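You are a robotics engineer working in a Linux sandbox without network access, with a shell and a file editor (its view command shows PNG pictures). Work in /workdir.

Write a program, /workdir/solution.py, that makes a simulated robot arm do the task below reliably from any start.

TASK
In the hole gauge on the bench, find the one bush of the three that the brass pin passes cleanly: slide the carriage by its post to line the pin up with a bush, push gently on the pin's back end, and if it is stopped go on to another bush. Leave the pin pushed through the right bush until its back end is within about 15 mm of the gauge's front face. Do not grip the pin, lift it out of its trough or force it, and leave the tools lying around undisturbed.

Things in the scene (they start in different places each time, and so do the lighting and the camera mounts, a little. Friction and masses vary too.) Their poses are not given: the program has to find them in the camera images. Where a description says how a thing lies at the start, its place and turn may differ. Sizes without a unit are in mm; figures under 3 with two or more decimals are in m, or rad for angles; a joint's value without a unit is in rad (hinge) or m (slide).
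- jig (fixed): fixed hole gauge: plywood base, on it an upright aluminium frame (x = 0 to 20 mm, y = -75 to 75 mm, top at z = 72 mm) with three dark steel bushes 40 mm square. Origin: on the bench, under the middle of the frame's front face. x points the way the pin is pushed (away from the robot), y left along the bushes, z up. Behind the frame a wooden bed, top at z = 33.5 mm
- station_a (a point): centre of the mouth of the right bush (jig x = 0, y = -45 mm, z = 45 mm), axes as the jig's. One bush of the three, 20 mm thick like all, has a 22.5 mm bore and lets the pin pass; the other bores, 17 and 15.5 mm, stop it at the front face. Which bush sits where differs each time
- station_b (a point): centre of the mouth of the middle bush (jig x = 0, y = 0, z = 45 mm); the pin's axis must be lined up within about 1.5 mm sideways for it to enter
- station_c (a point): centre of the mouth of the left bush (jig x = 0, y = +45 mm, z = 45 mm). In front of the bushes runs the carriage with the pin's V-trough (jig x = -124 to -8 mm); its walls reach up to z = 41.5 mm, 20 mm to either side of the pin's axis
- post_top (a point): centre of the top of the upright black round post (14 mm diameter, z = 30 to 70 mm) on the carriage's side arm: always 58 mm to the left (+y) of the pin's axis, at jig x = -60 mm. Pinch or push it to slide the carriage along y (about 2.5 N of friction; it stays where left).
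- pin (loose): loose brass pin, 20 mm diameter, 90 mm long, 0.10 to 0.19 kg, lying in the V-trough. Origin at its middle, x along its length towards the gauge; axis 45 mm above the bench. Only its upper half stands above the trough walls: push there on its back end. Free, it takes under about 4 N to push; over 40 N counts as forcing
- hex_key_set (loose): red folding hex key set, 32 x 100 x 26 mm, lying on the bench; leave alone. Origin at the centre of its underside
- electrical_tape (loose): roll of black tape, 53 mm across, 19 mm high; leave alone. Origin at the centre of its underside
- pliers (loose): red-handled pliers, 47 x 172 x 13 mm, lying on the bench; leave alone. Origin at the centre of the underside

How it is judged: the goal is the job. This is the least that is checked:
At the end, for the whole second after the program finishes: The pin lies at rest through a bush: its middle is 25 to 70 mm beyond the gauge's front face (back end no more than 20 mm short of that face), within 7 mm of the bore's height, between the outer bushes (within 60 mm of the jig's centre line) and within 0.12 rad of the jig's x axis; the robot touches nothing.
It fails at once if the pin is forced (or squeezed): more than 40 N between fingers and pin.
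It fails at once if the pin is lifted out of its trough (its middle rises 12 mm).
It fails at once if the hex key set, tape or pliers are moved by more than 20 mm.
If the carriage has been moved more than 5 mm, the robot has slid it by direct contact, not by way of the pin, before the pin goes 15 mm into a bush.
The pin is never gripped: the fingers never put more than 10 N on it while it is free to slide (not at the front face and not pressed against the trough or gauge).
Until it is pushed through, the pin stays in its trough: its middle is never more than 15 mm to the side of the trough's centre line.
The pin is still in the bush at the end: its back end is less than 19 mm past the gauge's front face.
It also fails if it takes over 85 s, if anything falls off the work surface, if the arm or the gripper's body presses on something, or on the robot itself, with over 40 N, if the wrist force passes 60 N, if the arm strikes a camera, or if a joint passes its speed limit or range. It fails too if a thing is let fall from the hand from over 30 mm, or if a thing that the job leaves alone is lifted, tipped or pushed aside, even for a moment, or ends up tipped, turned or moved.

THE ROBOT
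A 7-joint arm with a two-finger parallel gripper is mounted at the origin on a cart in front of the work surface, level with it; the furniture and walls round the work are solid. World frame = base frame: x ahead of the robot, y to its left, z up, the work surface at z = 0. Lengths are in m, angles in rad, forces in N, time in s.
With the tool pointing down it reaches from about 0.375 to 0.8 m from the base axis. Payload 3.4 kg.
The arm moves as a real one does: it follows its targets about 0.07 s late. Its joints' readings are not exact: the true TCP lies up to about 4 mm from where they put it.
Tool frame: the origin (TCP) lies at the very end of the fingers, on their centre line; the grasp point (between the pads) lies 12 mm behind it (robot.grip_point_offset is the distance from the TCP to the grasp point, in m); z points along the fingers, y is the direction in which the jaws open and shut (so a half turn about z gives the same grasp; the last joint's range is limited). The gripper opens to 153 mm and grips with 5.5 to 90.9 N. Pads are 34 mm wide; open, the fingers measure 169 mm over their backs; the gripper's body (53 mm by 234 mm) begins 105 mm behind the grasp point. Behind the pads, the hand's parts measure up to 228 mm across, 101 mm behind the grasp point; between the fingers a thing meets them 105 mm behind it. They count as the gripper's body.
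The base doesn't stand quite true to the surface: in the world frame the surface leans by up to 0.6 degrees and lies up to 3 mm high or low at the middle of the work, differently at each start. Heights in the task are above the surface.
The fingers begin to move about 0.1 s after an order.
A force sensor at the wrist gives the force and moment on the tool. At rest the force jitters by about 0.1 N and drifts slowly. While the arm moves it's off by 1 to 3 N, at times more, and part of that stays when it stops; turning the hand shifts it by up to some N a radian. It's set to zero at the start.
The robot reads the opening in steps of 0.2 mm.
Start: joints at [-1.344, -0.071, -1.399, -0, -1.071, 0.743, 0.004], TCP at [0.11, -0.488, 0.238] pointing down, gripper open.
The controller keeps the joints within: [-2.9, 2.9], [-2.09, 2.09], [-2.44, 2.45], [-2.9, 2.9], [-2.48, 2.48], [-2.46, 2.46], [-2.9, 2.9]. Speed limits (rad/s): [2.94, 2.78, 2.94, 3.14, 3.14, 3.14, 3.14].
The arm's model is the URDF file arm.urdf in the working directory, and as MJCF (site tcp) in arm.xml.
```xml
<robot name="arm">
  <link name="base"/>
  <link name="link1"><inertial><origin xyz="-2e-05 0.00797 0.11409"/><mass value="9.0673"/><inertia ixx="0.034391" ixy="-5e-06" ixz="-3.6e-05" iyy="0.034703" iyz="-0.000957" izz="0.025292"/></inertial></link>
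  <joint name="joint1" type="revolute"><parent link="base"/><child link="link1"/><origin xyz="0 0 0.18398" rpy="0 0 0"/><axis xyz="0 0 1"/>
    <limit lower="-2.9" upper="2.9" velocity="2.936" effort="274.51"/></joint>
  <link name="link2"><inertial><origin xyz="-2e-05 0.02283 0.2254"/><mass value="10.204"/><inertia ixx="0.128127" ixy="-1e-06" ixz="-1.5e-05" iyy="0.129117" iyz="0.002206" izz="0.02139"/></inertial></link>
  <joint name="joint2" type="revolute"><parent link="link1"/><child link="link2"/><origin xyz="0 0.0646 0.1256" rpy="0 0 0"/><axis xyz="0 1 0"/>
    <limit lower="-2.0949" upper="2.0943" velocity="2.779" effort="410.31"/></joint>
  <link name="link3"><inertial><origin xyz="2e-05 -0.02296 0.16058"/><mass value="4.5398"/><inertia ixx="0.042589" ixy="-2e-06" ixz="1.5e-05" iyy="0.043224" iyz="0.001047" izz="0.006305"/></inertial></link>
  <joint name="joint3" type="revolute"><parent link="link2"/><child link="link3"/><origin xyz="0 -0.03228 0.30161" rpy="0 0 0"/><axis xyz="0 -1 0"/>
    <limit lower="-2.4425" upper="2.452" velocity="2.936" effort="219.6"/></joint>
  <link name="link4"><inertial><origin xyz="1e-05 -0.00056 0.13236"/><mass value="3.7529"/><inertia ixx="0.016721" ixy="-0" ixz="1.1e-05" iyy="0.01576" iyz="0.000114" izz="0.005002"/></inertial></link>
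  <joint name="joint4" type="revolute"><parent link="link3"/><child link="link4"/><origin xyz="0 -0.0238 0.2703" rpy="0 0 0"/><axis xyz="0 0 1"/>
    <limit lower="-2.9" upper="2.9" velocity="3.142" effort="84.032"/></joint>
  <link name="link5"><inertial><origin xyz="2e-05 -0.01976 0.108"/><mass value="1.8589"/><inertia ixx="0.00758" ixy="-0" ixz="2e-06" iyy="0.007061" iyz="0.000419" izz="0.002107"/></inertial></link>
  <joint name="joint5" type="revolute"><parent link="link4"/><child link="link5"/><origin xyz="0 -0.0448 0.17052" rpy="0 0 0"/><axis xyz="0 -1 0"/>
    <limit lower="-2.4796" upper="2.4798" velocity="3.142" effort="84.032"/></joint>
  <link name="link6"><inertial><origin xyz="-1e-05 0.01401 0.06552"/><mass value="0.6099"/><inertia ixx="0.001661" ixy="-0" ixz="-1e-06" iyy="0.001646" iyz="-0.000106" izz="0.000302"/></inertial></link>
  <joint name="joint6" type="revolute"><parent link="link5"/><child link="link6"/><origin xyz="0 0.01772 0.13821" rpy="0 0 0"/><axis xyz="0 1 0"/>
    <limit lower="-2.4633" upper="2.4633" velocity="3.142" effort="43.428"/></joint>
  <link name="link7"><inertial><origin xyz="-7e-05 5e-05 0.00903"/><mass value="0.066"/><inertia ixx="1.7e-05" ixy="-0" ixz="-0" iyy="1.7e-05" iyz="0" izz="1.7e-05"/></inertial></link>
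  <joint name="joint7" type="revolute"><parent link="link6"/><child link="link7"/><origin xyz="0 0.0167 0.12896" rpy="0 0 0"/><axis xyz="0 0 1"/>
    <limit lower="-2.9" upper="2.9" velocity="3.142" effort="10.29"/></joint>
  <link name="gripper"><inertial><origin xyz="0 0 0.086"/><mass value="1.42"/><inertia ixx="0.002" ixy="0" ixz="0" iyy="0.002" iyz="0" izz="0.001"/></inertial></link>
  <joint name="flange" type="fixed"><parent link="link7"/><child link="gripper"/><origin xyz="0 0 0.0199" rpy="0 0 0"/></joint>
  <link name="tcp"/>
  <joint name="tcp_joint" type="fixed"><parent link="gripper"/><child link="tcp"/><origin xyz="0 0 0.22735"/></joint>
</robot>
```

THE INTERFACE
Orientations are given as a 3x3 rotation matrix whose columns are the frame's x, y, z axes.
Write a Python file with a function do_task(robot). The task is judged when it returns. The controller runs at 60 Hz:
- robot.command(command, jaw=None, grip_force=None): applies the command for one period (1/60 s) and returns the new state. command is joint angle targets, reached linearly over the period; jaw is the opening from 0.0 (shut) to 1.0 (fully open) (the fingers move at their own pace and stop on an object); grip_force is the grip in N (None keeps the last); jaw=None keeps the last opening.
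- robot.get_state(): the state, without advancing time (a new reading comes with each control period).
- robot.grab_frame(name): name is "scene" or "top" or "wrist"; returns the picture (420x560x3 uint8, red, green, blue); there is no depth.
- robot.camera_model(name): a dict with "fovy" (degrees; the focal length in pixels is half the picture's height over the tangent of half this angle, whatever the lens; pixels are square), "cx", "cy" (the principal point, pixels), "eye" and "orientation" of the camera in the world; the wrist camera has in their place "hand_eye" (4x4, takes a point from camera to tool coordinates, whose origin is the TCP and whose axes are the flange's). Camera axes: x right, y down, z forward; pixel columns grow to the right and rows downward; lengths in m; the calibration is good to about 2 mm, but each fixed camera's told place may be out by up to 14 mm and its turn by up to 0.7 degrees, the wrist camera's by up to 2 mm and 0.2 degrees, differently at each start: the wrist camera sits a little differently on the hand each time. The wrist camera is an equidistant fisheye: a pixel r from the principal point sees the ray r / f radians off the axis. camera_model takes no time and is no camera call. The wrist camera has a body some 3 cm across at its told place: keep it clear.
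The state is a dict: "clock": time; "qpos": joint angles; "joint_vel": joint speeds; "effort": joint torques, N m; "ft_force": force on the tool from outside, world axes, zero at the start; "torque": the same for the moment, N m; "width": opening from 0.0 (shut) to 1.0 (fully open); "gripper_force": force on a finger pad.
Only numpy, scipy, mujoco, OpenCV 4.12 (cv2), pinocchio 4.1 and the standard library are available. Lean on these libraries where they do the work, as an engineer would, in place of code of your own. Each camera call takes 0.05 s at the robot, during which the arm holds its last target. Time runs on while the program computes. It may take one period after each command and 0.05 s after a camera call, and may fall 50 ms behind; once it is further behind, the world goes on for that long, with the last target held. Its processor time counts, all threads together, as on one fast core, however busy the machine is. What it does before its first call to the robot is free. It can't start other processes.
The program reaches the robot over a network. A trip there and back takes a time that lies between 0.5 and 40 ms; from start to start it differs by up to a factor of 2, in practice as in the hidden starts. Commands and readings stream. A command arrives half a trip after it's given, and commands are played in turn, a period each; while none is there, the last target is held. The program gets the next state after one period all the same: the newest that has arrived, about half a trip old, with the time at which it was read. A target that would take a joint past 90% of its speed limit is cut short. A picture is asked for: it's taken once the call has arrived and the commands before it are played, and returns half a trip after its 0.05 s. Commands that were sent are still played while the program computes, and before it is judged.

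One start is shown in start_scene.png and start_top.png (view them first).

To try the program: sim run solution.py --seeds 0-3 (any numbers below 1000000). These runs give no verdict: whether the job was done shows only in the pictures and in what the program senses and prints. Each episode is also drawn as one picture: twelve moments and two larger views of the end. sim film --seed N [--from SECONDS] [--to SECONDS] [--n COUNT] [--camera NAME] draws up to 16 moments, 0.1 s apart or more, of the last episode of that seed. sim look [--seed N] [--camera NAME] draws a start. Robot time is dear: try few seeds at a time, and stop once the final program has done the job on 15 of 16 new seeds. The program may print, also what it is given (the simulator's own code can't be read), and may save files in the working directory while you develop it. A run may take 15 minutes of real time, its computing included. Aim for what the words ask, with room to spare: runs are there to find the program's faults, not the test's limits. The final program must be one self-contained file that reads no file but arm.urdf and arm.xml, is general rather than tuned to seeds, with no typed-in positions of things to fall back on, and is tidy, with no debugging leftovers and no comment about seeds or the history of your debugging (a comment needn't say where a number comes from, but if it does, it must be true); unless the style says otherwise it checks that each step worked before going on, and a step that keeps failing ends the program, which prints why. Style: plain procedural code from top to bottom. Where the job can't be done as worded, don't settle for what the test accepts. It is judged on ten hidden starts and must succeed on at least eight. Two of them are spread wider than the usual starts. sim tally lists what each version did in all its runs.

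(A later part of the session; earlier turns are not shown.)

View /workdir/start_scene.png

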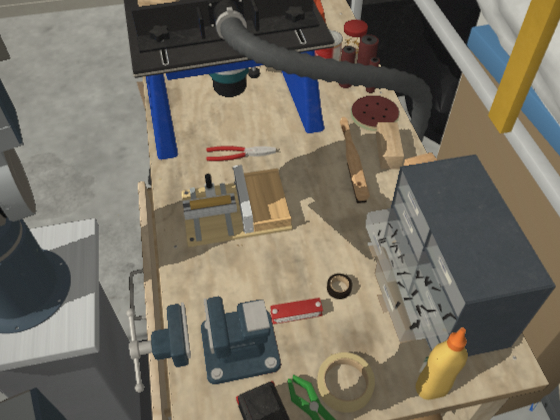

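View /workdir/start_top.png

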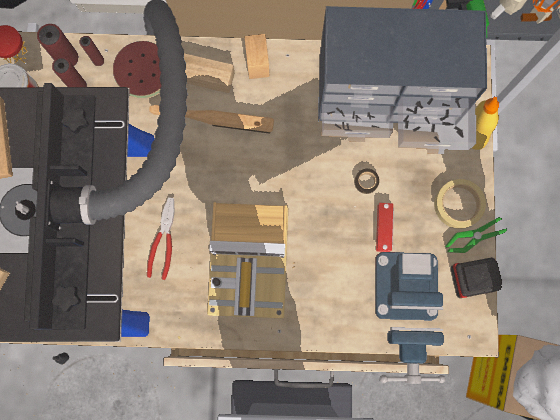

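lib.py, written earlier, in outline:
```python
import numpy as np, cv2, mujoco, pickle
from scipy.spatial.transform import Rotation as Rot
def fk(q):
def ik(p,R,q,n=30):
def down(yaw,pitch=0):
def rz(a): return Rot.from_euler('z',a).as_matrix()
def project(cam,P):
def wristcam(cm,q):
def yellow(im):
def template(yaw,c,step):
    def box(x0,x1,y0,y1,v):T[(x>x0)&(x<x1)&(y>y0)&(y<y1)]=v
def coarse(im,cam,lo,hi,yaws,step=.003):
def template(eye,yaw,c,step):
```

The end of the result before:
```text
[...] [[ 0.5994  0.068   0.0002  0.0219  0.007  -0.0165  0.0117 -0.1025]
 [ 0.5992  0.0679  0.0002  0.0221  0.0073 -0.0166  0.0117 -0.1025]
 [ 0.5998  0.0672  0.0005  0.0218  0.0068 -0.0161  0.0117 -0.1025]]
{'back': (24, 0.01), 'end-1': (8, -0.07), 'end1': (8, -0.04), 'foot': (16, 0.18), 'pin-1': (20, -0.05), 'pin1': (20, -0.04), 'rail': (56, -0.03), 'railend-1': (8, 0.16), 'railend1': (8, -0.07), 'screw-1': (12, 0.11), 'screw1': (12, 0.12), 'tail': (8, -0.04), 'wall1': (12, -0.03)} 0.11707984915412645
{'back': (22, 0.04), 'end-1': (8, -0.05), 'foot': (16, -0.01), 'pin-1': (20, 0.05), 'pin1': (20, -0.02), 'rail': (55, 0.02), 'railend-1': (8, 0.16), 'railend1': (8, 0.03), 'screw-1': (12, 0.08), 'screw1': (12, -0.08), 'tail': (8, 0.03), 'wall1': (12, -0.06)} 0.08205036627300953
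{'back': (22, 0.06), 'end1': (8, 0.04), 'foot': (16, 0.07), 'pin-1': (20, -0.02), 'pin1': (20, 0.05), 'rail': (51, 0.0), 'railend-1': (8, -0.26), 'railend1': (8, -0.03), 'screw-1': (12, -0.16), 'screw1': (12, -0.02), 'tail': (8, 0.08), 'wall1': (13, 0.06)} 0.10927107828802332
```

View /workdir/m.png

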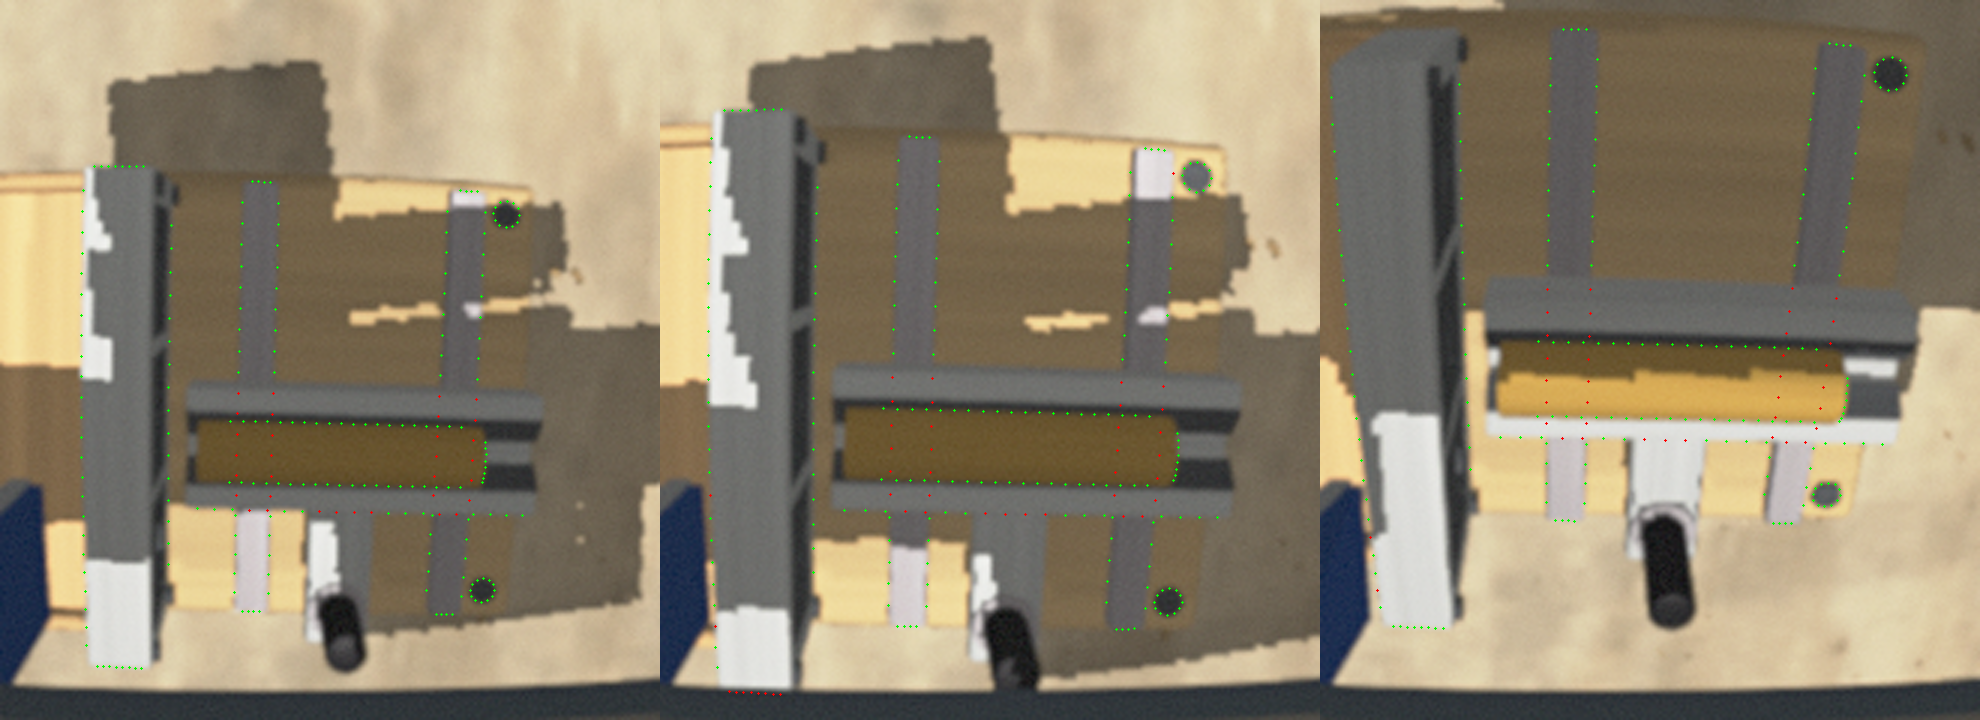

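```bash
cd /workdir; cat > solution.py <<'E'
"""Find the bush of the hole gauge that passes the brass pin, and leave the pin in it.

The top camera finds the gauge roughly; the wrist camera then measures the gauge, the
carriage and the pin. For each bush in turn the hand pinches the post, slides the carriage,
checks the line-up in a new picture and pushes the pin with shut fingers, feeling for a stop.

Lengths are in m. Places are in the jig's frame unless they are called world. What is known
of the gauge is kept in a dict: "origin" and "axes" (its pose in the world), "pin_y" (the
pin's axis) and "tail_x" (the pin's back end).
"""
import cv2
import mujoco
import numpy as np
from scipy.ndimage import map_coordinates
from scipy.optimize import least_squares
from scipy.spatial.transform import Rotation

# The gauge.
STATIONS = {"right": -0.045, "middle": 0.0, "left": 0.045}
FRAME_DEPTH, FRAME_HALF, FRAME_TOP = 0.020, 0.075, 0.072
TROUGH_BACK, TROUGH_FRONT, TROUGH_HALF, TROUGH_TOP = -0.124, -0.008, 0.020, 0.0415
PIN_RADIUS, PIN_LENGTH, PIN_Z = 0.010, 0.090, 0.045
POST_X, POST_OFFSET, POST_DIAMETER = -0.060, 0.058, 0.014
# Its base, rails and screws, as measured in wrist pictures.
BASE_TOP = 0.013
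RAIL_XS, RAIL_HALF_WIDTH, RAIL_HALF_LENGTH, RAIL_TOP = (-0.030, -0.100), 0.006, 0.075, 0.020
SCREW_X, SCREW_Y, SCREW_Z, SCREW_RADIUS = -0.1152, 0.068, 0.0135, 0.0047

# The robot.
RATE = 60
JAW_SPAN, FINGER_THICKNESS, PAD_HALF_WIDTH = 0.153, 0.008, 0.017
HAND_ROW = 282                      # the gripper's body hides the wrist picture below this row
MOVING_JOINTS = [0, 1, 2, 3, 5, 6]  # the fifth joint is set once and then held

# The hand works with its jaws along jig x, leaning to the right, away from the dust hose.
LEAN, POST_LEAN, PUSH_TILT = 0.30, 0.45, 0.08
CLEAR_Z = 0.095                     # TCP height that clears the frame and the post
VIEW = np.array([-0.050, 0.058, CLEAR_Z])
PINCH_Z, PINCH_OPENING, PINCH_FORCE = 0.060, 0.044, 20.0
LINE_UP_TOLERANCE = 0.0005
TAIL_GOAL, TAIL_LIMIT = -0.008, -0.013
STOP_FORCE, BUMP_FORCE = 7.5, 15.0
PROBE_SPEED, FEED_SPEED = 0.007, 0.022
TIME_LIMIT, TIME_PER_BUSH = 85.0, 22.0

MODEL = mujoco.MjModel.from_xml_path("arm.xml")
DATA = mujoco.MjData(MODEL)


class StepFailed(Exception):
    """A step did not work; the message says why."""


# ---------------------------------------------------------------- kinematics

def turn(axis, angle):
    return Rotation.from_euler(axis, angle).as_matrix()


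def tcp_pose(q):
    DATA.qpos[:] = q
    mujoco.mj_kinematics(MODEL, DATA)
    return DATA.site_xpos[0].copy(), DATA.site_xmat[0].reshape(3, 3).copy()


def solve_joints(position, axes, start):
    """Joint angles near `start` that put the TCP at a world pose."""
    q = start.copy()
    jacobian = np.zeros((6, 7))
    for _ in range(60):
        now, now_axes = tcp_pose(q)
        error = np.r_[position - now, Rotation.from_matrix(axes @ now_axes.T).as_rotvec()]
        if np.linalg.norm(error) < 1e-5:
            if np.all(q > MODEL.jnt_range[:, 0] + 0.03) and np.all(q < MODEL.jnt_range[:, 1] - 0.03):
                return q
            break
        mujoco.mj_comPos(MODEL, DATA)
        mujoco.mj_jacSite(MODEL, DATA, jacobian[:3], jacobian[3:], 0)
        step = np.linalg.lstsq(jacobian[:, MOVING_JOINTS], error, rcond=1e-4)[0]
        q[MOVING_JOINTS] += step * min(1.0, 0.3 / np.abs(step).max())
    raise StepFailed(f"the arm cannot reach {np.round(position, 3)}")


def hand_axes(lean, tilt=0.0):
    """Tool axes in the jig's frame: leaning right by `lean` and back by `tilt`."""
    upright = np.array([[0.0, 1, 0], [1, 0, 0], [0, 0, -1]])
    return turn("y", -tilt) @ turn("x", lean) @ upright


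def to_world(jig, points):
    return np.asarray(points) @ jig["axes"].T + jig["origin"]


def to_jig(jig, points):
    return (np.asarray(points) - jig["origin"]) @ jig["axes"]


# ---------------------------------------------------------------- motion

def send(robot, arm, q, jaw=None):
    arm["q"] = q
    return robot.command(q, jaw, PINCH_FORCE)


def hold(robot, arm, seconds, jaw=None):
    return [send(robot, arm, arm["q"], jaw) for _ in range(round(seconds * RATE))]


def mean_of(states, key):
    return np.mean([state[key] for state in states], axis=0)


def smooth_steps(seconds):
    t = np.linspace(0, 1, round(seconds * RATE) + 1)[1:]
    return t**3 * (10 - 15 * t + 6 * t**2)


def move(robot, arm, jig, place, axes=None, speed=0.12, jaw=None):
    """Move the TCP in a straight line at a mean `speed`; give up on a bump."""
    start, start_axes = tcp_pose(arm["q"])
    shift = to_world(jig, place) - start
    spin = np.zeros(3)
    if axes is not None:
        spin = Rotation.from_matrix(jig["axes"] @ axes @ start_axes.T).as_rotvec()
    seconds = max(0.45, np.linalg.norm(shift) / speed, np.linalg.norm(spin) / 0.4)
    rest_force = robot.get_state()["ft_force"]
    for s in smooth_steps(seconds):
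        now_axes = Rotation.from_rotvec(s * spin).as_matrix() @ start_axes
        state = send(robot, arm, solve_joints(start + s * shift, now_axes, arm["q"]), jaw)
        if np.linalg.norm(state["ft_force"] - rest_force) > BUMP_FORCE:
            arm["q"] = state["qpos"]
            hold(robot, arm, 0.2)
            raise StepFailed(f"the hand met resistance on its way to {np.round(place, 3)}")


def hand_place(arm, jig):
    return to_jig(jig, tcp_pose(arm["q"])[0])


def step_to(robot, arm, jig, place, axes, jaw=None):
    """Command one period of a motion that is steered by force."""
    return send(robot, arm, solve_joints(to_world(jig, place), jig["axes"] @ axes, arm["q"]), jaw)


def set_jaws(robot, arm, opening):
    for _ in range(3 * RATE):
        if abs(send(robot, arm, arm["q"], opening / JAW_SPAN)["width"] * JAW_SPAN - opening) < 0.003:
            return
    raise StepFailed(f"the jaws did not reach an opening of {opening * 1000:.0f} mm")


def swing_over_gauge(robot, arm, jig):
    """Swing from the start pose to high above the carriage."""
    reach = np.linalg.norm(jig["origin"][:2])
    wrist_bend = np.interp(reach, [0.45, 0.70], [-1.5, -1.0])
    posture = np.array([0.0, 0.0, -1.5, 0.0, wrist_bend, 0.6, np.pi / 2])
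    goal = solve_joints(to_world(jig, [-0.07, 0.0, 0.24]), jig["axes"] @ hand_axes(LEAN), posture)
    start = arm["q"]
    for s in smooth_steps(max(2.0, np.abs(goal - start).max() / 0.7)):
        send(robot, arm, start + s * (goal - start), 1.0)


# ---------------------------------------------------------------- vision

def project(camera, points):
    """Pixels of world points; the wrist camera is an equidistant fisheye."""
    local = (points - camera["eye"]) @ camera["orientation"]
    if "hand_eye" in camera:
        radius = np.hypot(local[..., 0], local[..., 1]) + 1e-12
        scale = np.arctan2(radius, local[..., 2]) / radius
    else:
        scale = 1 / local[..., 2]
    focal = 210 / np.tan(np.radians(camera["fovy"]) / 2)
    return local[..., :2] * (focal * scale)[..., None] + [camera["cx"], camera["cy"]]


def take_picture(robot, name, camera):
    """A picture as two maps that are near zero on metal and high on wood and brass.

    "chroma" is linear in the pixel values, so it places blurred edges without bias;
    "yellow" is chroma over brightness, so it ignores shadows.
    """
    rgb = robot.grab_frame(name).astype(np.float32)
    chroma = (rgb[..., 0] + rgb[..., 1]) / 2 - rgb[..., 2]
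    return {"camera": camera, "chroma": chroma, "yellow": chroma / (rgb.max(axis=2) + 8)}


def wrist_picture(robot, arm):
    position, axes = tcp_pose(mean_of(hold(robot, arm, 0.35)[-6:], "qpos"))
    camera = dict(robot.camera_model("wrist"))
    camera["eye"] = position + axes @ camera["hand_eye"][:3, 3]
    camera["orientation"] = axes @ camera["hand_eye"][:3, :3]
    return take_picture(robot, "wrist", camera)


def sample(image, pixels):
    return map_coordinates(image, [pixels[..., 1], pixels[..., 0]], order=1, mode="nearest")


def gauge_template(eye, yaw, pin_y, cell, half):
    """The gauge's pattern of wood, metal and brass, seen from `eye` on the plane of the pin."""
    wood, metal, brass = 0.3, -1.0, 1.5
    patches = [(-0.125, 0.05, 0.0, 0.095, BASE_TOP, wood), (-0.01, 0.04, 0.0, 0.09, FRAME_TOP, wood)]
    patches += [(x - RAIL_HALF_WIDTH, x + RAIL_HALF_WIDTH, 0.0, RAIL_HALF_LENGTH, RAIL_TOP, metal)
                for x in RAIL_XS]
    patches += [(POST_X - 0.01, POST_X + 0.01, pin_y + 0.034, 0.034, 0.03, metal),
                (TROUGH_BACK, TROUGH_FRONT, pin_y, TROUGH_HALF, TROUGH_TOP, metal),
                (-0.1, -0.012, pin_y, PIN_RADIUS, PIN_Z, brass)]
    patches += [(0.0, FRAME_DEPTH, 0.0, FRAME_HALF, z, metal) for z in (PIN_Z, FRAME_TOP)]
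    template = np.zeros((2 * half + 1, 2 * half + 1), np.float32)
    axes = turn("z", yaw)
    for x0, x1, y, dy, z, value in patches:
        corners = np.array([[x0, y - dy, z], [x1, y - dy, z], [x1, y + dy, z], [x0, y + dy, z]]) @ axes.T
        corners = eye + (corners - eye) * (eye[2] - PIN_Z) / (eye[2] - z)
        cells = corners[:, 1::-1] / cell + half
        cv2.fillConvexPoly(template, np.round(cells * 16).astype(np.int32), value, shift=4)
    drawn = template != 0
    template[drawn] -= template[drawn].mean()
    return template / np.linalg.norm(template)


def search_gauge(picture, centre, spread, yaws, cell):
    """Rough gauge pose by template matching within `spread` of the world point `centre`."""
    camera = picture["camera"]
    yellow = np.clip(picture["yellow"], 0, 0.7)
    if "hand_eye" in camera:
        yellow[HAND_ROW:] = np.median(yellow[:HAND_ROW])
    half = round(0.16 / cell)
    offsets = np.arange(-spread - half * cell, spread + half * cell, cell)
    xs, ys = np.meshgrid(centre[0] + offsets, centre[1] + offsets, indexing="ij")
    plan = sample(yellow, project(camera, np.dstack([xs, ys, np.full_like(xs, PIN_Z)])))
    eye = camera["eye"] - [centre[0], centre[1], 0.0]
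    matches = []
    for yaw in yaws:
        for pin_y in np.arange(-0.048, 0.049, 2 * cell):
            scores = cv2.matchTemplate(plan, gauge_template(eye, yaw, pin_y, cell, half), cv2.TM_CCORR)
            row, column = np.unravel_index(scores.argmax(), scores.shape)
            matches.append((scores[row, column], row + half, column + half, yaw, pin_y))
    score, row, column, yaw, pin_y = max(matches)
    if score * cell < 0.008:
        raise StepFailed("the gauge was not found in the picture")
    return {"origin": np.array([xs[row, column], ys[row, column], 0.0]),
            "axes": turn("z", yaw), "pin_y": pin_y}


def find_tail(picture, jig):
    """Jig x of the pin's back end: where the trough's grey turns to brass along the pin's top."""
    xs = np.arange(TROUGH_BACK + 0.002, 0.0, 0.0005)
    lines = [np.c_[xs, np.full_like(xs, jig["pin_y"] + dy), np.full_like(xs, PIN_Z + 0.009)]
             for dy in (-0.004, -0.002, 0.0)]
    profile = sample(picture["yellow"], project(picture["camera"], to_world(jig, lines))).mean(axis=0)
    rise = np.convolve(profile, np.repeat([0.25, -0.25], 4), "valid")
    if rise.max() < 0.12:
        raise StepFailed("the pin's back end was not seen in the trough")
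    return (xs[rise.argmax() + 3] + xs[rise.argmax() + 4]) / 2


def model_edges(jig, eye):
    """Points on the outlines between metal and wood or brass that are seen from `eye`.

    Returns the points, their directions from the metal outwards, and their group:
    "across" (fixed, fixing x), "along" (fixed, fixing y), "wall" or "pin" (on the carriage).
    """
    points, normals, groups = [], [], []

    def add(group, edge, normal):
        points.append(edge)
        normals.append(np.broadcast_to(normal, edge.shape))
        groups.extend([group] * len(edge))

    def add_across(x, z, side):
        ys = np.linspace(-0.064, 0.064, 24)
        add("across", np.c_[np.full(24, x), ys, np.full(24, z)], (side, 0, 0))

    def add_along(group, x0, x1, y, z, normal):
        count = min(24, round((x1 - x0) / 0.001))
        add(group, np.linspace((x0, y, z), (x1, y, z), count), normal)

    add_across(FRAME_DEPTH, FRAME_TOP, 1)
    add_across(0.0, BASE_TOP, -1)
    angles = np.arange(12) * np.pi / 6
    ring = np.c_[np.cos(angles), np.sin(angles), np.zeros(12)]
    sight_y, sight_z = eye[1] - jig["pin_y"], eye[2] - PIN_Z
    for side in (-1, 1):
        if side * eye[1] < FRAME_HALF:
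            add_along("along", 0.004, FRAME_DEPTH - 0.004, side * FRAME_HALF, FRAME_TOP, (0, side, 0))
        for x in RAIL_XS:
            edge_x = x + side * RAIL_HALF_WIDTH
            add_across(edge_x, RAIL_TOP if side * (eye[0] - edge_x) < 0 else BASE_TOP, side)
            end_z = RAIL_TOP if side * eye[1] < RAIL_HALF_LENGTH else BASE_TOP
            add_along("along", x - 0.003, x + 0.003, side * RAIL_HALF_LENGTH, end_z, (0, side, 0))
        add("along", SCREW_RADIUS * ring + [SCREW_X, side * SCREW_Y, SCREW_Z], ring)
        if side * sight_y < TROUGH_HALF:
            add_along("wall", TROUGH_BACK + 0.004, TROUGH_FRONT - 0.004,
                      jig["pin_y"] + side * TROUGH_HALF, TROUGH_TOP, (0, side, 0))
        x0, x1 = jig["tail_x"] + 0.005, min(jig["tail_x"] + PIN_LENGTH, TROUGH_FRONT) - 0.005
        if x1 - x0 > 0.01:
            grazing = np.arctan2(sight_y, sight_z) + side * np.arccos(PIN_RADIUS / np.hypot(sight_y, sight_z))
            radial = np.array([0, np.sin(grazing), np.cos(grazing)])
            add_along("pin", x0, x1, jig["pin_y"] + PIN_RADIUS * radial[1],
                      PIN_Z + PIN_RADIUS * radial[2], -radial)
    return np.vstack(points), np.vstack(normals), np.array(groups)


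def locate_edges(picture, pixels, directions, reach):
    """Distance from each pixel, along its direction, to a grey-to-yellow edge, and whether one is there."""
    spacing, flank = 0.25, 12
    steps = np.arange(-reach - flank * spacing, reach + (flank + 0.5) * spacing, spacing)
    lines = pixels[:, None] + steps[None, :, None] * directions[:, None]
    yellow, chroma = sample(picture["yellow"], lines), sample(picture["chroma"], lines)
    peak = (yellow[:, flank + 8:8 - flank] - yellow[:, flank - 8:-flank - 8]).argmax(axis=1) + flank
    window = peak[:, None] + np.arange(-flank, flank + 1)
    yellow, chroma = np.take_along_axis(yellow, window, 1), np.take_along_axis(chroma, window, 1)
    low, high = chroma[:, :3].mean(axis=1), chroma[:, -3:].mean(axis=1)
    share = (chroma - low[:, None]) / np.maximum(high - low, 1)[:, None]
    fine = spacing * (flank + 0.5 - share.sum(axis=1))
    grey, coloured = yellow[:, :3].mean(axis=1), yellow[:, -3:].mean(axis=1)
    found = (coloured - grey > 0.08) & (grey > -0.15) & (high - low > 8) & (np.abs(fine) < 1.5)
    found &= (pixels[:, 1] > 4) & (pixels[:, 1] < HAND_ROW)
    return steps[peak] + fine, found


def fit_gauge(picture, guess):
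    """Refine the gauge's pose and the pin's place by fitting the model's edges to a wrist picture."""
    camera = picture["camera"]
    jig = dict(guess)
    for reach in (8, 5, 3, 2):
        jig["tail_x"] = find_tail(picture, jig)
        points, normals, groups = model_edges(jig, to_jig(jig, camera["eye"]))
        pixels = project(camera, to_world(jig, points))
        directions = project(camera, to_world(jig, points + 0.001 * normals)) - pixels
        directions /= np.linalg.norm(directions, axis=1, keepdims=True)
        distances, found = locate_edges(picture, pixels, directions, reach)
        slides = np.isin(groups, ["wall", "pin"])[:, None] * np.array([0.0, 1, 0])

        def changed(change):
            return {**jig, "origin": jig["origin"] + change[:3], "pin_y": jig["pin_y"] + change[6],
                    "axes": Rotation.from_rotvec(change[3:6]).as_matrix() @ jig["axes"]}

        def misfit(change):
            trial = changed(change)
            moved = project(camera, to_world(trial, points + change[6] * slides)) - pixels
            errors = (moved * directions).sum(axis=1) - distances
            return np.r_[errors[found], 20 * trial["axes"][:2, 2]]  # the gauge stands about level

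        fit = least_squares(misfit, np.zeros(7), loss="cauchy", f_scale=reach / 6, x_scale="jac", max_nfev=25)
        jig = changed(fit.x)
    agreeing = groups[found][np.abs(fit.fun[:-2]) < 0.6]
    counts = {group: int(np.sum(agreeing == group)) for group in ("across", "along", "wall", "pin")}
    pin_shown = np.sum(groups == "pin")
    if counts["across"] < 50 or counts["along"] < 30 or counts["wall"] < 6 or counts["pin"] < 0.6 * pin_shown:
        raise StepFailed(f"the gauge's outline does not fit the wrist picture (edge points: {counts})")
    return jig


def look(robot, arm, jig):
    """Measure the gauge and the pin from the viewing pose; if that fails, search anew from beside it."""
    for attempt, offset in enumerate([(0, 0, 0), (-0.012, -0.01, 0.02), (0.008, 0, 0.035)]):
        move(robot, arm, jig, VIEW + offset, hand_axes(LEAN), jaw=1.0)
        set_jaws(robot, arm, JAW_SPAN)
        picture = wrist_picture(robot, arm)
        try:
            return fit_gauge(picture, search_near(picture, jig) if attempt else jig)
        except StepFailed as failure:
            reason = failure
    raise reason


def search_near(picture, jig):
    yaw = np.arctan2(jig["axes"][1, 0], jig["axes"][0, 0])
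    return search_gauge(picture, jig["origin"], 0.05, yaw + np.linspace(-0.09, 0.09, 7), 0.002)


# ---------------------------------------------------------------- the steps of the job

def find_gauge(robot, arm):
    """Search the bench in the top picture, then measure the gauge from close by."""
    picture = take_picture(robot, "top", robot.camera_model("top"))
    middle_of_reach = [0.58, 0.0]
    jig = search_gauge(picture, middle_of_reach, 0.26, np.linspace(-0.6, 0.6, 21), 0.004)
    swing_over_gauge(robot, arm, jig)
    move(robot, arm, jig, VIEW + [-0.01, -0.02, 0.045])
    return look(robot, arm, search_near(wrist_picture(robot, arm), jig))


def pinch_post(robot, arm, jig, place, axes):
    """Shut the jaws on the post, giving way along x to centre on it. Returns the TCP's place, or None."""
    place = place.copy()
    rest_force = mean_of(hold(robot, arm, 0.2)[-5:], "ft_force")
    gripped_for = 0
    for _ in range(2 * RATE):
        state = step_to(robot, arm, jig, place, axes, jaw=0.0)
        side_force = (state["ft_force"] - rest_force) @ jig["axes"][:, 0]
        place[0] += np.clip(0.0004 * side_force, -0.008, 0.008) / RATE
        on_post = abs(state["width"] * JAW_SPAN - POST_DIAMETER) < 0.003
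        gripped_for = gripped_for + 1 if on_post and state["gripper_force"] > PINCH_FORCE / 2 else 0
        if gripped_for > 0.3 * RATE:
            return place
    return None


def slide_carriage(robot, arm, jig, goal_y):
    """Pinch the post, slide the carriage to bring the pin to `goal_y`, let go and rise."""
    axes = hand_axes(POST_LEAN)
    place = np.array([POST_X, jig["pin_y"] + POST_OFFSET, PINCH_Z]) + robot.grip_point_offset * axes[:, 2]
    move(robot, arm, jig, [place[0], place[1], CLEAR_Z], axes, jaw=PINCH_OPENING / JAW_SPAN)
    set_jaws(robot, arm, PINCH_OPENING)
    move(robot, arm, jig, place, speed=0.07)
    place = pinch_post(robot, arm, jig, place, axes)
    if place is None:
        print("the pinch missed the post")
    else:
        move(robot, arm, jig, place + [0, goal_y - jig["pin_y"], 0], speed=0.035)
        hold(robot, arm, 0.2)
        jig = {**jig, "pin_y": goal_y}
    set_jaws(robot, arm, PINCH_OPENING)
    move(robot, arm, jig, np.r_[hand_place(arm, jig)[:2], CLEAR_Z])
    return jig


def line_up(robot, arm, jig, station):
    """Slide the carriage until a picture shows the pin in line with a bush."""
    for _ in range(4):
        jig = look(robot, arm, slide_carriage(robot, arm, jig, STATIONS[station]))
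        error = jig["pin_y"] - STATIONS[station]
        print(f"{station} bush: the pin is {error * 1000:+.2f} mm off line")
        if abs(error) < LINE_UP_TOLERANCE:
            return jig
    raise StepFailed(f"the pin could not be lined up with the {station} bush")


def push_pin(robot, arm, jig):
    """Push the pin's back end towards TAIL_GOAL, back off and rise. Returns whether it was stopped."""
    axes = hand_axes(LEAN, PUSH_TILT)
    # The lowest corner of the shut fingers runs level with the pin's axis, over the hollow of the trough.
    corner_to_tcp = PAD_HALF_WIDTH * axes[:, 0] - FINGER_THICKNESS * axes[:, 1]
    tail_x = jig["tail_x"] - 0.008

    def tcp_for(x):
        return np.array([x, jig["pin_y"] - 0.007, PIN_Z]) + corner_to_tcp

    move(robot, arm, jig, np.r_[tcp_for(tail_x)[:2], CLEAR_Z], axes, jaw=0.0)
    set_jaws(robot, arm, 0.0)
    move(robot, arm, jig, tcp_for(tail_x), speed=0.05)
    rest_force = mean_of(hold(robot, arm, 0.3)[-6:], "ft_force")
    speed, force, peak = 0.0, 0.0, 0.0
    while tail_x < TAIL_GOAL and force < STOP_FORCE:
        well_in = tail_x > max(-PIN_LENGTH + 0.008, jig["tail_x"] + 0.004)
        speed = min(speed + 0.04 / RATE, FEED_SPEED if well_in else PROBE_SPEED)
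        tail_x += speed / RATE
        state = step_to(robot, arm, jig, tcp_for(tail_x), axes)
        force += 0.5 * ((rest_force - state["ft_force"]) @ jig["axes"][:, 0] - force)
        peak = max(peak, force)
    stopped = force >= STOP_FORCE
    print(f"pushed to x = {tail_x * 1000:.0f} mm with up to {peak:.1f} N" + (": stopped" if stopped else ""))
    for _ in range(RATE // 4):
        tail_x -= 0.024 / RATE
        step_to(robot, arm, jig, tcp_for(tail_x), axes)
    hold(robot, arm, 0.1)
    move(robot, arm, jig, np.r_[tcp_for(tail_x - 0.004)[:2], CLEAR_Z])
    return stopped


def try_bush(robot, arm, jig):
    """Push the lined-up pin. Returns the gauge as last seen and whether the pin went through."""
    for _ in range(3):
        stopped = push_pin(robot, arm, jig)
        jig = look(robot, arm, jig)
        print(f"the pin's back end is {-jig['tail_x'] * 1000:.1f} mm from the front face")
        if jig["tail_x"] > TAIL_LIMIT:
            return jig, True
        if stopped and abs(jig["tail_x"] + PIN_LENGTH) < 0.003:
            return jig, False
    raise StepFailed("three pushes left the pin neither through the bush nor stopped at its face")


def do_task(robot):
    arm = {"q": np.array(robot.get_state()["qpos"])}
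    try:
        jig = find_gauge(robot, arm)
        order = sorted(STATIONS, key=lambda name: abs(STATIONS[name] - jig["pin_y"]))
        for station in order + order:
            if robot.get_state()["clock"] > TIME_LIMIT - TIME_PER_BUSH:
                break
            jig = line_up(robot, arm, jig, station)
            jig, through = try_bush(robot, arm, jig)
            if through:
                print(f"done: the pin is through the {station} bush")
                return
        raise StepFailed("no bush let the pin pass in the time allowed")
    except StepFailed as failure:
        print(f"gave up: {failure}")
E
cat > dev.py <<'E'
import pickle,time,os
exec(open('solution.py').read())
_do=do_task;_fit=fit_gauge;FITS=[]
def fit_gauge(p,g):
    try: j=_fit(p,g)
    except StepFailed as e: print('  FITFAIL',e);FITS.append((p['camera'],g,None));raise
    FITS.append((p['camera'],g,j));print('  fit',(j['origin']*1e3).round(1),Rotation.from_matrix(j['axes']).as_rotvec().round(4),round(j['pin_y']*1e3,2),round(j['tail_x']*1e3,1));return j
class Proxy:
    def __init__(s,r):s.r=r;s.log=[];s.fr=[];s.grip_point_offset=r.grip_point_offset;s.get_state=r.get_state;s.camera_model=r.camera_model
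    def command(s,q,j=None,g=None):
        st=s.r.command(q,j,g);s.log.append(np.r_[st['clock'],q,st['qpos'],st['ft_force'],st['width'],st['gripper_force']]);return st
    def grab_frame(s,n):
        im=s.r.grab_frame(n);s.fr.append(im);return im
def do_task(robot):
    p=Proxy(robot)
    try:_do(p)
    finally:
        n='d/run_%d.pkl'%(round(robot.camera_model('top')['cx']*1e4)%100000);print(n);pickle.dump((np.array(p.log),p.fr,FITS),open(n,'wb'))
E
python3 - <<'E'
exec(open('solution.py').read())
import pickle,glob,time
class R:
    def __init__(s,im):s.im=im
    def grab_frame(s,n):return s.im
c=pickle.load(open('d/p0.pkl','rb'))['top'][0]
for f in sorted(glob.glob('pics/look_*'),key=lambda s:int(s[10:-4])):
    try: t=time.time();j=search_gauge(take_picture(R(cv2.imread(f)[...,::-1]),'',c),[.58,0],.26,np.linspace(-.6,.6,21),.004);print(f,j['origin'].round(3),j['axes'][1,0].round(2),j['pin_y'].round(3),round(time.time()-t,2))
    except StepFailed as e:print(f,e)
o,yaw,cc,out=pickle.load(open('d/p1.pkl','rb'))
for cam,im in out[:3]:
    p=take_picture(R(im),'',cam);t=time.time();j=fit_gauge(p,search_near(p,{'origin':o,'axes':turn('z',yaw)}));print(j['origin'],j['axes'][:2,2],j['pin_y'],j['tail_x'],time.time()-t)
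E
```

```text
pics/look_1.png [0.652 0.136 0.   ] 0.18 -0.016 0.47
pics/look_2.png [0.572 0.116 0.   ] -0.18 -0.008 0.26
pics/look_3.png [0.576 0.068 0.   ] 0.0 0.008 0.28
pics/look_4.png [ 0.52  -0.008  0.   ] -0.18 -0.024 0.35
pics/look_5.png [0.556 0.06  0.   ] -0.06 0.016 0.4
pics/look_6.png [0.644 0.14  0.   ] -0.06 0.016 0.28
pics/look_7.png the gauge was not found in the picture
pics/look_8.png [0.66 0.12 0.  ] -0.12 0.032 0.37
pics/look_9.png [0.58 0.06 0.  ] 0.18 0.008 0.38
pics/look_10.png [0.6   0.088 0.   ] 0.06 -0.016 0.34
pics/look_11.png [0.564 0.028 0.   ] -0.12 0.032 0.25
pics/look_12.png [0.476 0.048 0.   ] -0.24 0.0 0.26
pics/look_13.png [0.496 0.032 0.   ] -0.18 -0.016 0.26
pics/look_14.png [0.572 0.024 0.   ] 0.0 -0.032 0.29
pics/look_15.png [0.476 0.024 0.   ] 0.12 0.024 0.26
pics/look_16.png [0.528 0.108 0.   ] -0.18 0.032 0.4
pics/look_17.png [0.632 0.084 0.   ] -0.06 -0.008 0.38
pics/look_18.png [0.544 0.052 0.   ] -0.06 -0.032 0.26
pics/look_19.png [0.56  0.004 0.   ] -0.12 0.032 0.27
pics/look_20.png [0.62  0.104 0.   ] -0.18 0.008 0.27
pics/look_21.png [0.476 0.144 0.   ] 0.0 -0.016 0.29
pics/look_22.png [0.488 0.08  0.   ] -0.18 0.024 0.29
pics/look_23.png [0.58 0.14 0.  ] 0.0 0.016 0.29
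pics/look_24.png [0.456 0.156 0.   ] 0.12 -0.016 0.36
pics/look_25.png [0.484 0.112 0.   ] 0.0 -0.008 0.41
pics/look_26.png [0.572 0.08  0.   ] -0.12 -0.016 0.41
pics/look_27.png [ 0.5   -0.016  0.   ] 0.06 0.024 0.4
[5.99254562e-01 6.79948415e-02 2.38594965e-04] [-0.01499848 -0.00645435] 0.011564904103710145 -0.10274999999999998 2.410353660583496
[5.99082459e-01 6.78558553e-02 3.03284413e-04] [-0.01506628 -0.00656487] 0.011591428155654674 -0.10224999999999998 2.428048849105835
[0.59969774 0.06691149 0.00074922] [-0.01597722 -0.00470217] 0.011613999435872237 -0.10324999999999998 1.934915542602539
```

```bash
cd /workdir; cat > plot.py <<'E'
from lib import *
import sys
L,fr,F=pickle.load(open(sys.argv[1],'rb'));j=[f[2] for f in F if f[2]][0];A=j['axes'];t=L[:,0]
pc=np.array([(fk(q)[0]-j['origin'])@A for q in L[:,1:8]])*1e3;pm=np.array([(fk(q)[0]-j['origin'])@A for q in L[:,8:15]])*1e3;f=L[:,15:18]@A
t0,t1=(float(sys.argv[2]),float(sys.argv[3])) if len(sys.argv)>2 else (0,t[-1])
W=1700;I=[]
for Y,lo,hi,st in[(pm,-130,130,20),(pc-pm,-2,2,1),(f,-16,16,4),(np.c_[L[:,18]*153,L[:,19]],0,160,20)]:
    im=np.full((280,W,3),255,np.uint8)
    for v in np.arange(np.ceil(lo/st)*st,hi,st):y=int((hi-v)/(hi-lo)*280);cv2.line(im,(0,y),(W,y),(220,)*3);cv2.putText(im,'%g'%v,(0,y),0,.4,(0,0,0))
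    for v in np.arange(np.ceil(t0),t1,2):x=int((v-t0)/(t1-t0)*W);cv2.line(im,(x,0),(x,280),(220,)*3);cv2.putText(im,'%g'%v,(x,275),0,.4,(0,0,0))
    for y,c in zip(Y.T,[(0,0,255),(0,160,0),(255,0,0)]):cv2.polylines(im,[np.c_[(t-t0)/(t1-t0)*W,(hi-y)/(hi-lo)*280].astype(np.int32)],False,c)
    im[-1]=0;I.append(im)
cv2.imwrite('m.png',np.vstack(I))
E
sim run dev.py --seeds 3; python3 plot.py $(ls -t d/run*|head -1)
```

View /workdir/m.png

```text
seed 3: ran (52.27 s, 2.38 s of it while the program computed)
  peaks (forces smoothed over 0.04 s; joint_speed as a share of its limit): {'wrist_N': 10.22, 'joint_speed': 0.44}
  printed:
      fit [599.1  67.4   0. ] [ 0.0029 -0.0137  0.022 ] 11.56 -102.7
      fit [5.991e+02 6.730e+01 2.000e-01] [ 0.0047 -0.0136  0.0221] -0.49 -102.7
    middle bush: the pin is -0.49 mm off line
    pushed to x = -87 mm with up to 7.5 N: stopped
      FITFAIL the gauge's outline does not fit the wrist picture (edge points: {'across': 92, 'along': 70, 'wall': 14, 'pin': 28})
      fit [5.993e+02 6.720e+01 4.000e-01] [ 0.0051 -0.0139  0.0218] -0.11 -90.2
    the pin's back end is 90.2 mm from the front face
      fit [598.8  67.4   0. ] [ 0.0051 -0.0137  0.0223] 43.95 -90.2
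    left bush: the pin is -1.05 mm off line
      FITFAIL the gauge's outline does not fit the wrist picture (edge points: {'across': 108, 'along': 48, 'wall': 19, 'pin': 26})
      FITFAIL the gauge's outline does not fit the wrist picture (edge points: {'across': 107, 'along': 49, 'wall': 19, 'pin': 24})
      fit [5.991e+02 6.770e+01 3.000e-01] [ 0.0025 -0.0135  0.0225] 44.2 -90.2
    left bush: the pin is -0.80 mm off line
      fit [ 5.988e+02  6.750e+01 -1.000e-01] [ 0.0083 -0.0133  0.0219] 44.3 -89.7
    left bush: the pin is -0.70 mm off line
      fit [ 5.988e+02  6.740e+01 -1.000e-01] [ 0.0036 -0.0134  0.0221] 44.57 -90.2
    left bush: the pin is -0.43 mm off line
    pushed to x = -8 mm with up to 0.8 N
      fit [5.992e+02 6.740e+01 3.000e-01] [ 0.0071 -0.0139  0.0222] 44.36 -9.2
    the pin's back end is 9.2 mm from the front face
    done: the pin is through the left bush
    d/run_46433.pkl
seed 3 drawn, picture: /workdir/pics/film_3_3.png
1 run
```

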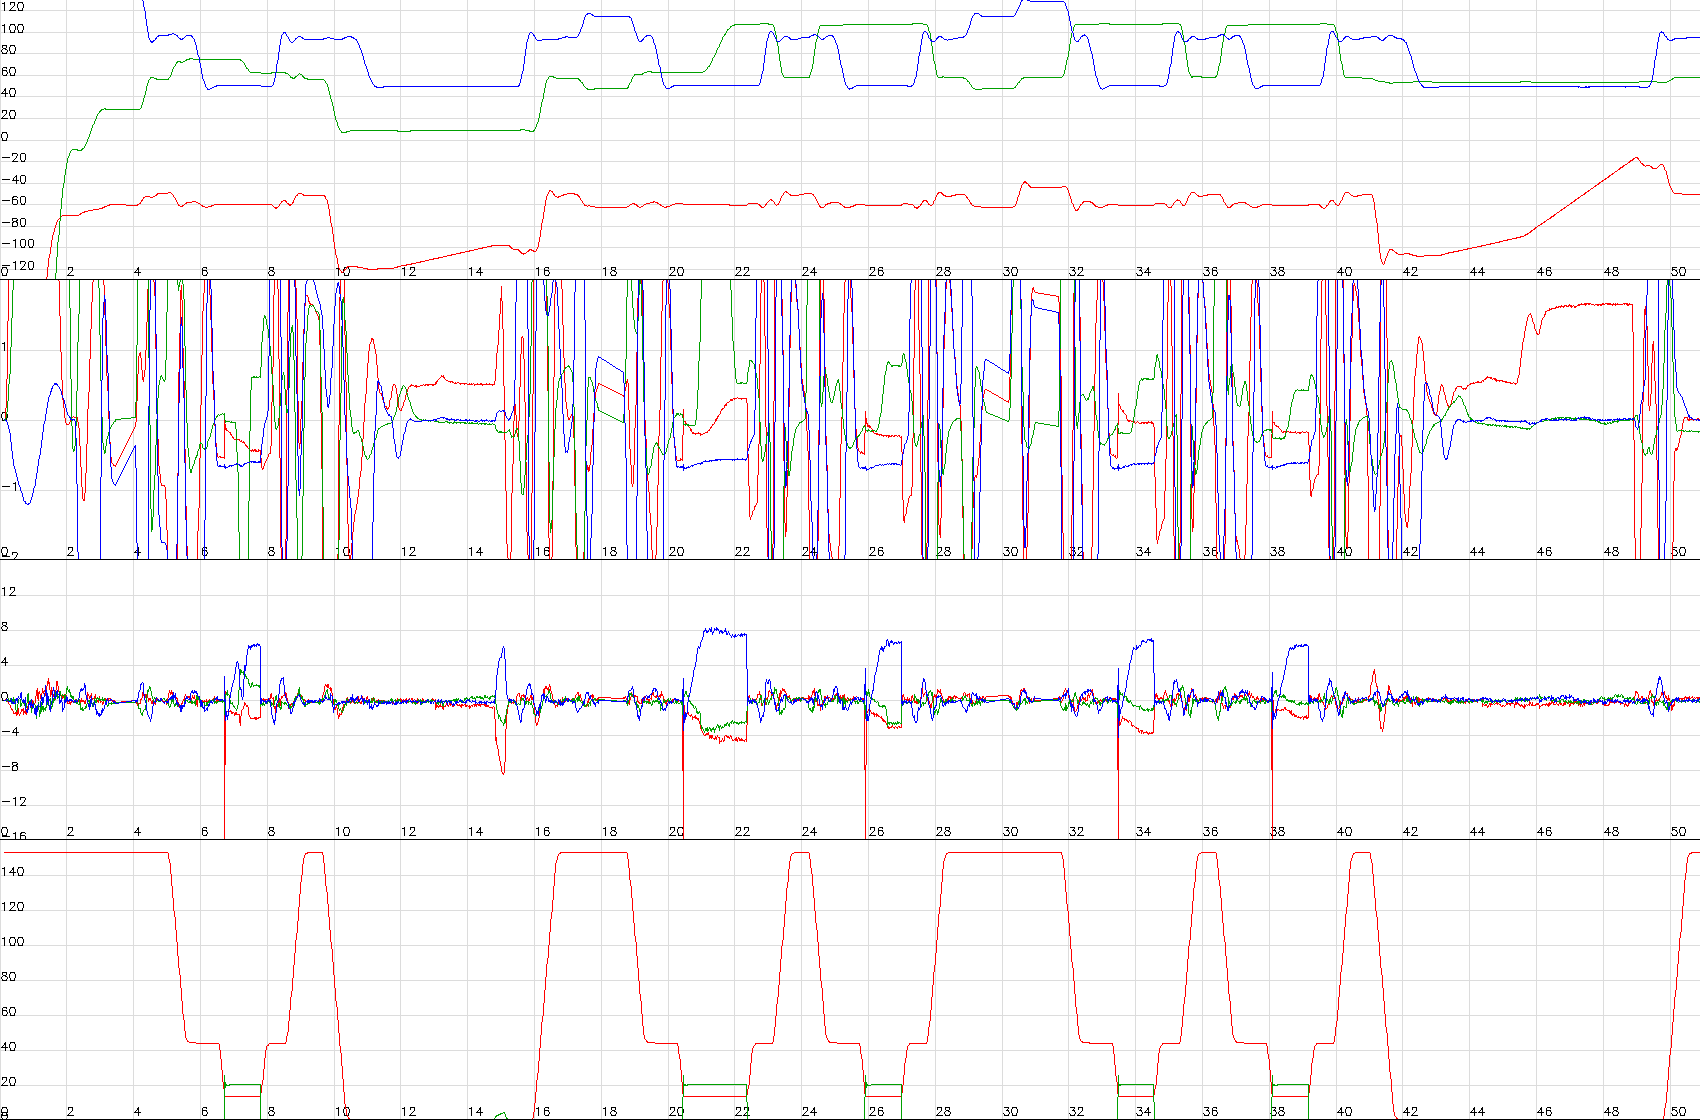

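```bash
cd /workdir; cat > show.py <<'E'
exec(open('solution.py').read())
import pickle,sys
class R:
    def __init__(s,im):s.im=im
    def grab_frame(s,n):return s.im
L,fr,F=pickle.load(open(sys.argv[1],'rb'));fr=fr[2:];I=[]
for k in map(int,sys.argv[2:]):
    cam,g,j=F[k];j=j or g;j=dict(j);p=take_picture(R(fr[k]),'',cam);j['tail_x']=find_tail(p,j)
    P,N,G=model_edges(j,to_jig(j,cam['eye']));px=project(cam,to_world(j,P));d=project(cam,to_world(j,P+N*1e-3))-px;d/=np.linalg.norm(d,axis=1)[:,None]
    e,ok=locate_edges(p,px,d,2);print(e[G=='pin'].round(1),ok[G=='pin']*1)
    z=cv2.resize(fr[k][0:290,170:440,::-1],None,fx=3,fy=3,interpolation=cv2.INTER_CUBIC)
    for a,o,b in zip(px,ok,e):cv2.circle(z,tuple(np.round((a-[170,0])*3+1).astype(int).tolist()),1,((0,255,0) if abs(b)<.6 else (255,0,0)) if o else (0,0,255),-1)
    I.append(z)
cv2.imwrite('m.png',np.hstack(I))
E
python3 show.py d/run_46433.pkl 2 5
```

View /workdir/m.png

View /workdir/pics/film_3_3.png

```text
[ 0.7  0.8  0.9  0.9  0.8  0.9  0.7  0.9  0.8  0.8  0.8  0.8  0.9  0.9
  0.7  0.8  0.8  0.9  0.9  0.8  0.8  0.8  0.9  0.7  0.1  0.  -0.   0.
  0.1  0.2 -0.1 -0.1  0.3  0.1 -0.   0.3  0.1  0.1  0.   0.   0.1  0.1
  0.2 -0.   0.1 -0.2  0.   0. ] [1 1 1 1 1 1 1 1 1 1 1 1 1 1 1 1 1 1 1 1 1 1 1 1 1 1 1 1 1 1 1 1 1 1 1 1 1
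 1 1 1 1 1 1 1 1 1 1 1]
[-0.3 -0.6 -0.4 -0.4 -0.3 -0.4 -0.4 -0.4 -0.5 -0.5 -0.4 -0.3 -0.3 -0.4
 -0.4 -0.4 -0.5 -0.5 -0.5 -0.4 -0.6 -0.4 -0.5 -0.5  1.2  1.2  1.3  1.3
  1.3  1.4  1.3  1.3  1.3  1.4  1.4  1.7  1.4  1.3  1.3  1.3  1.3  1.3
  1.3  1.3  1.3  1.4  1.4  1.4] [1 1 1 1 1 1 1 1 1 1 1 1 1 1 1 1 1 1 1 1 1 1 1 1 1 1 1 1 1 1 1 1 1 1 1 1 1
 1 1 1 1 1 1 1 1 1 1 1]
```

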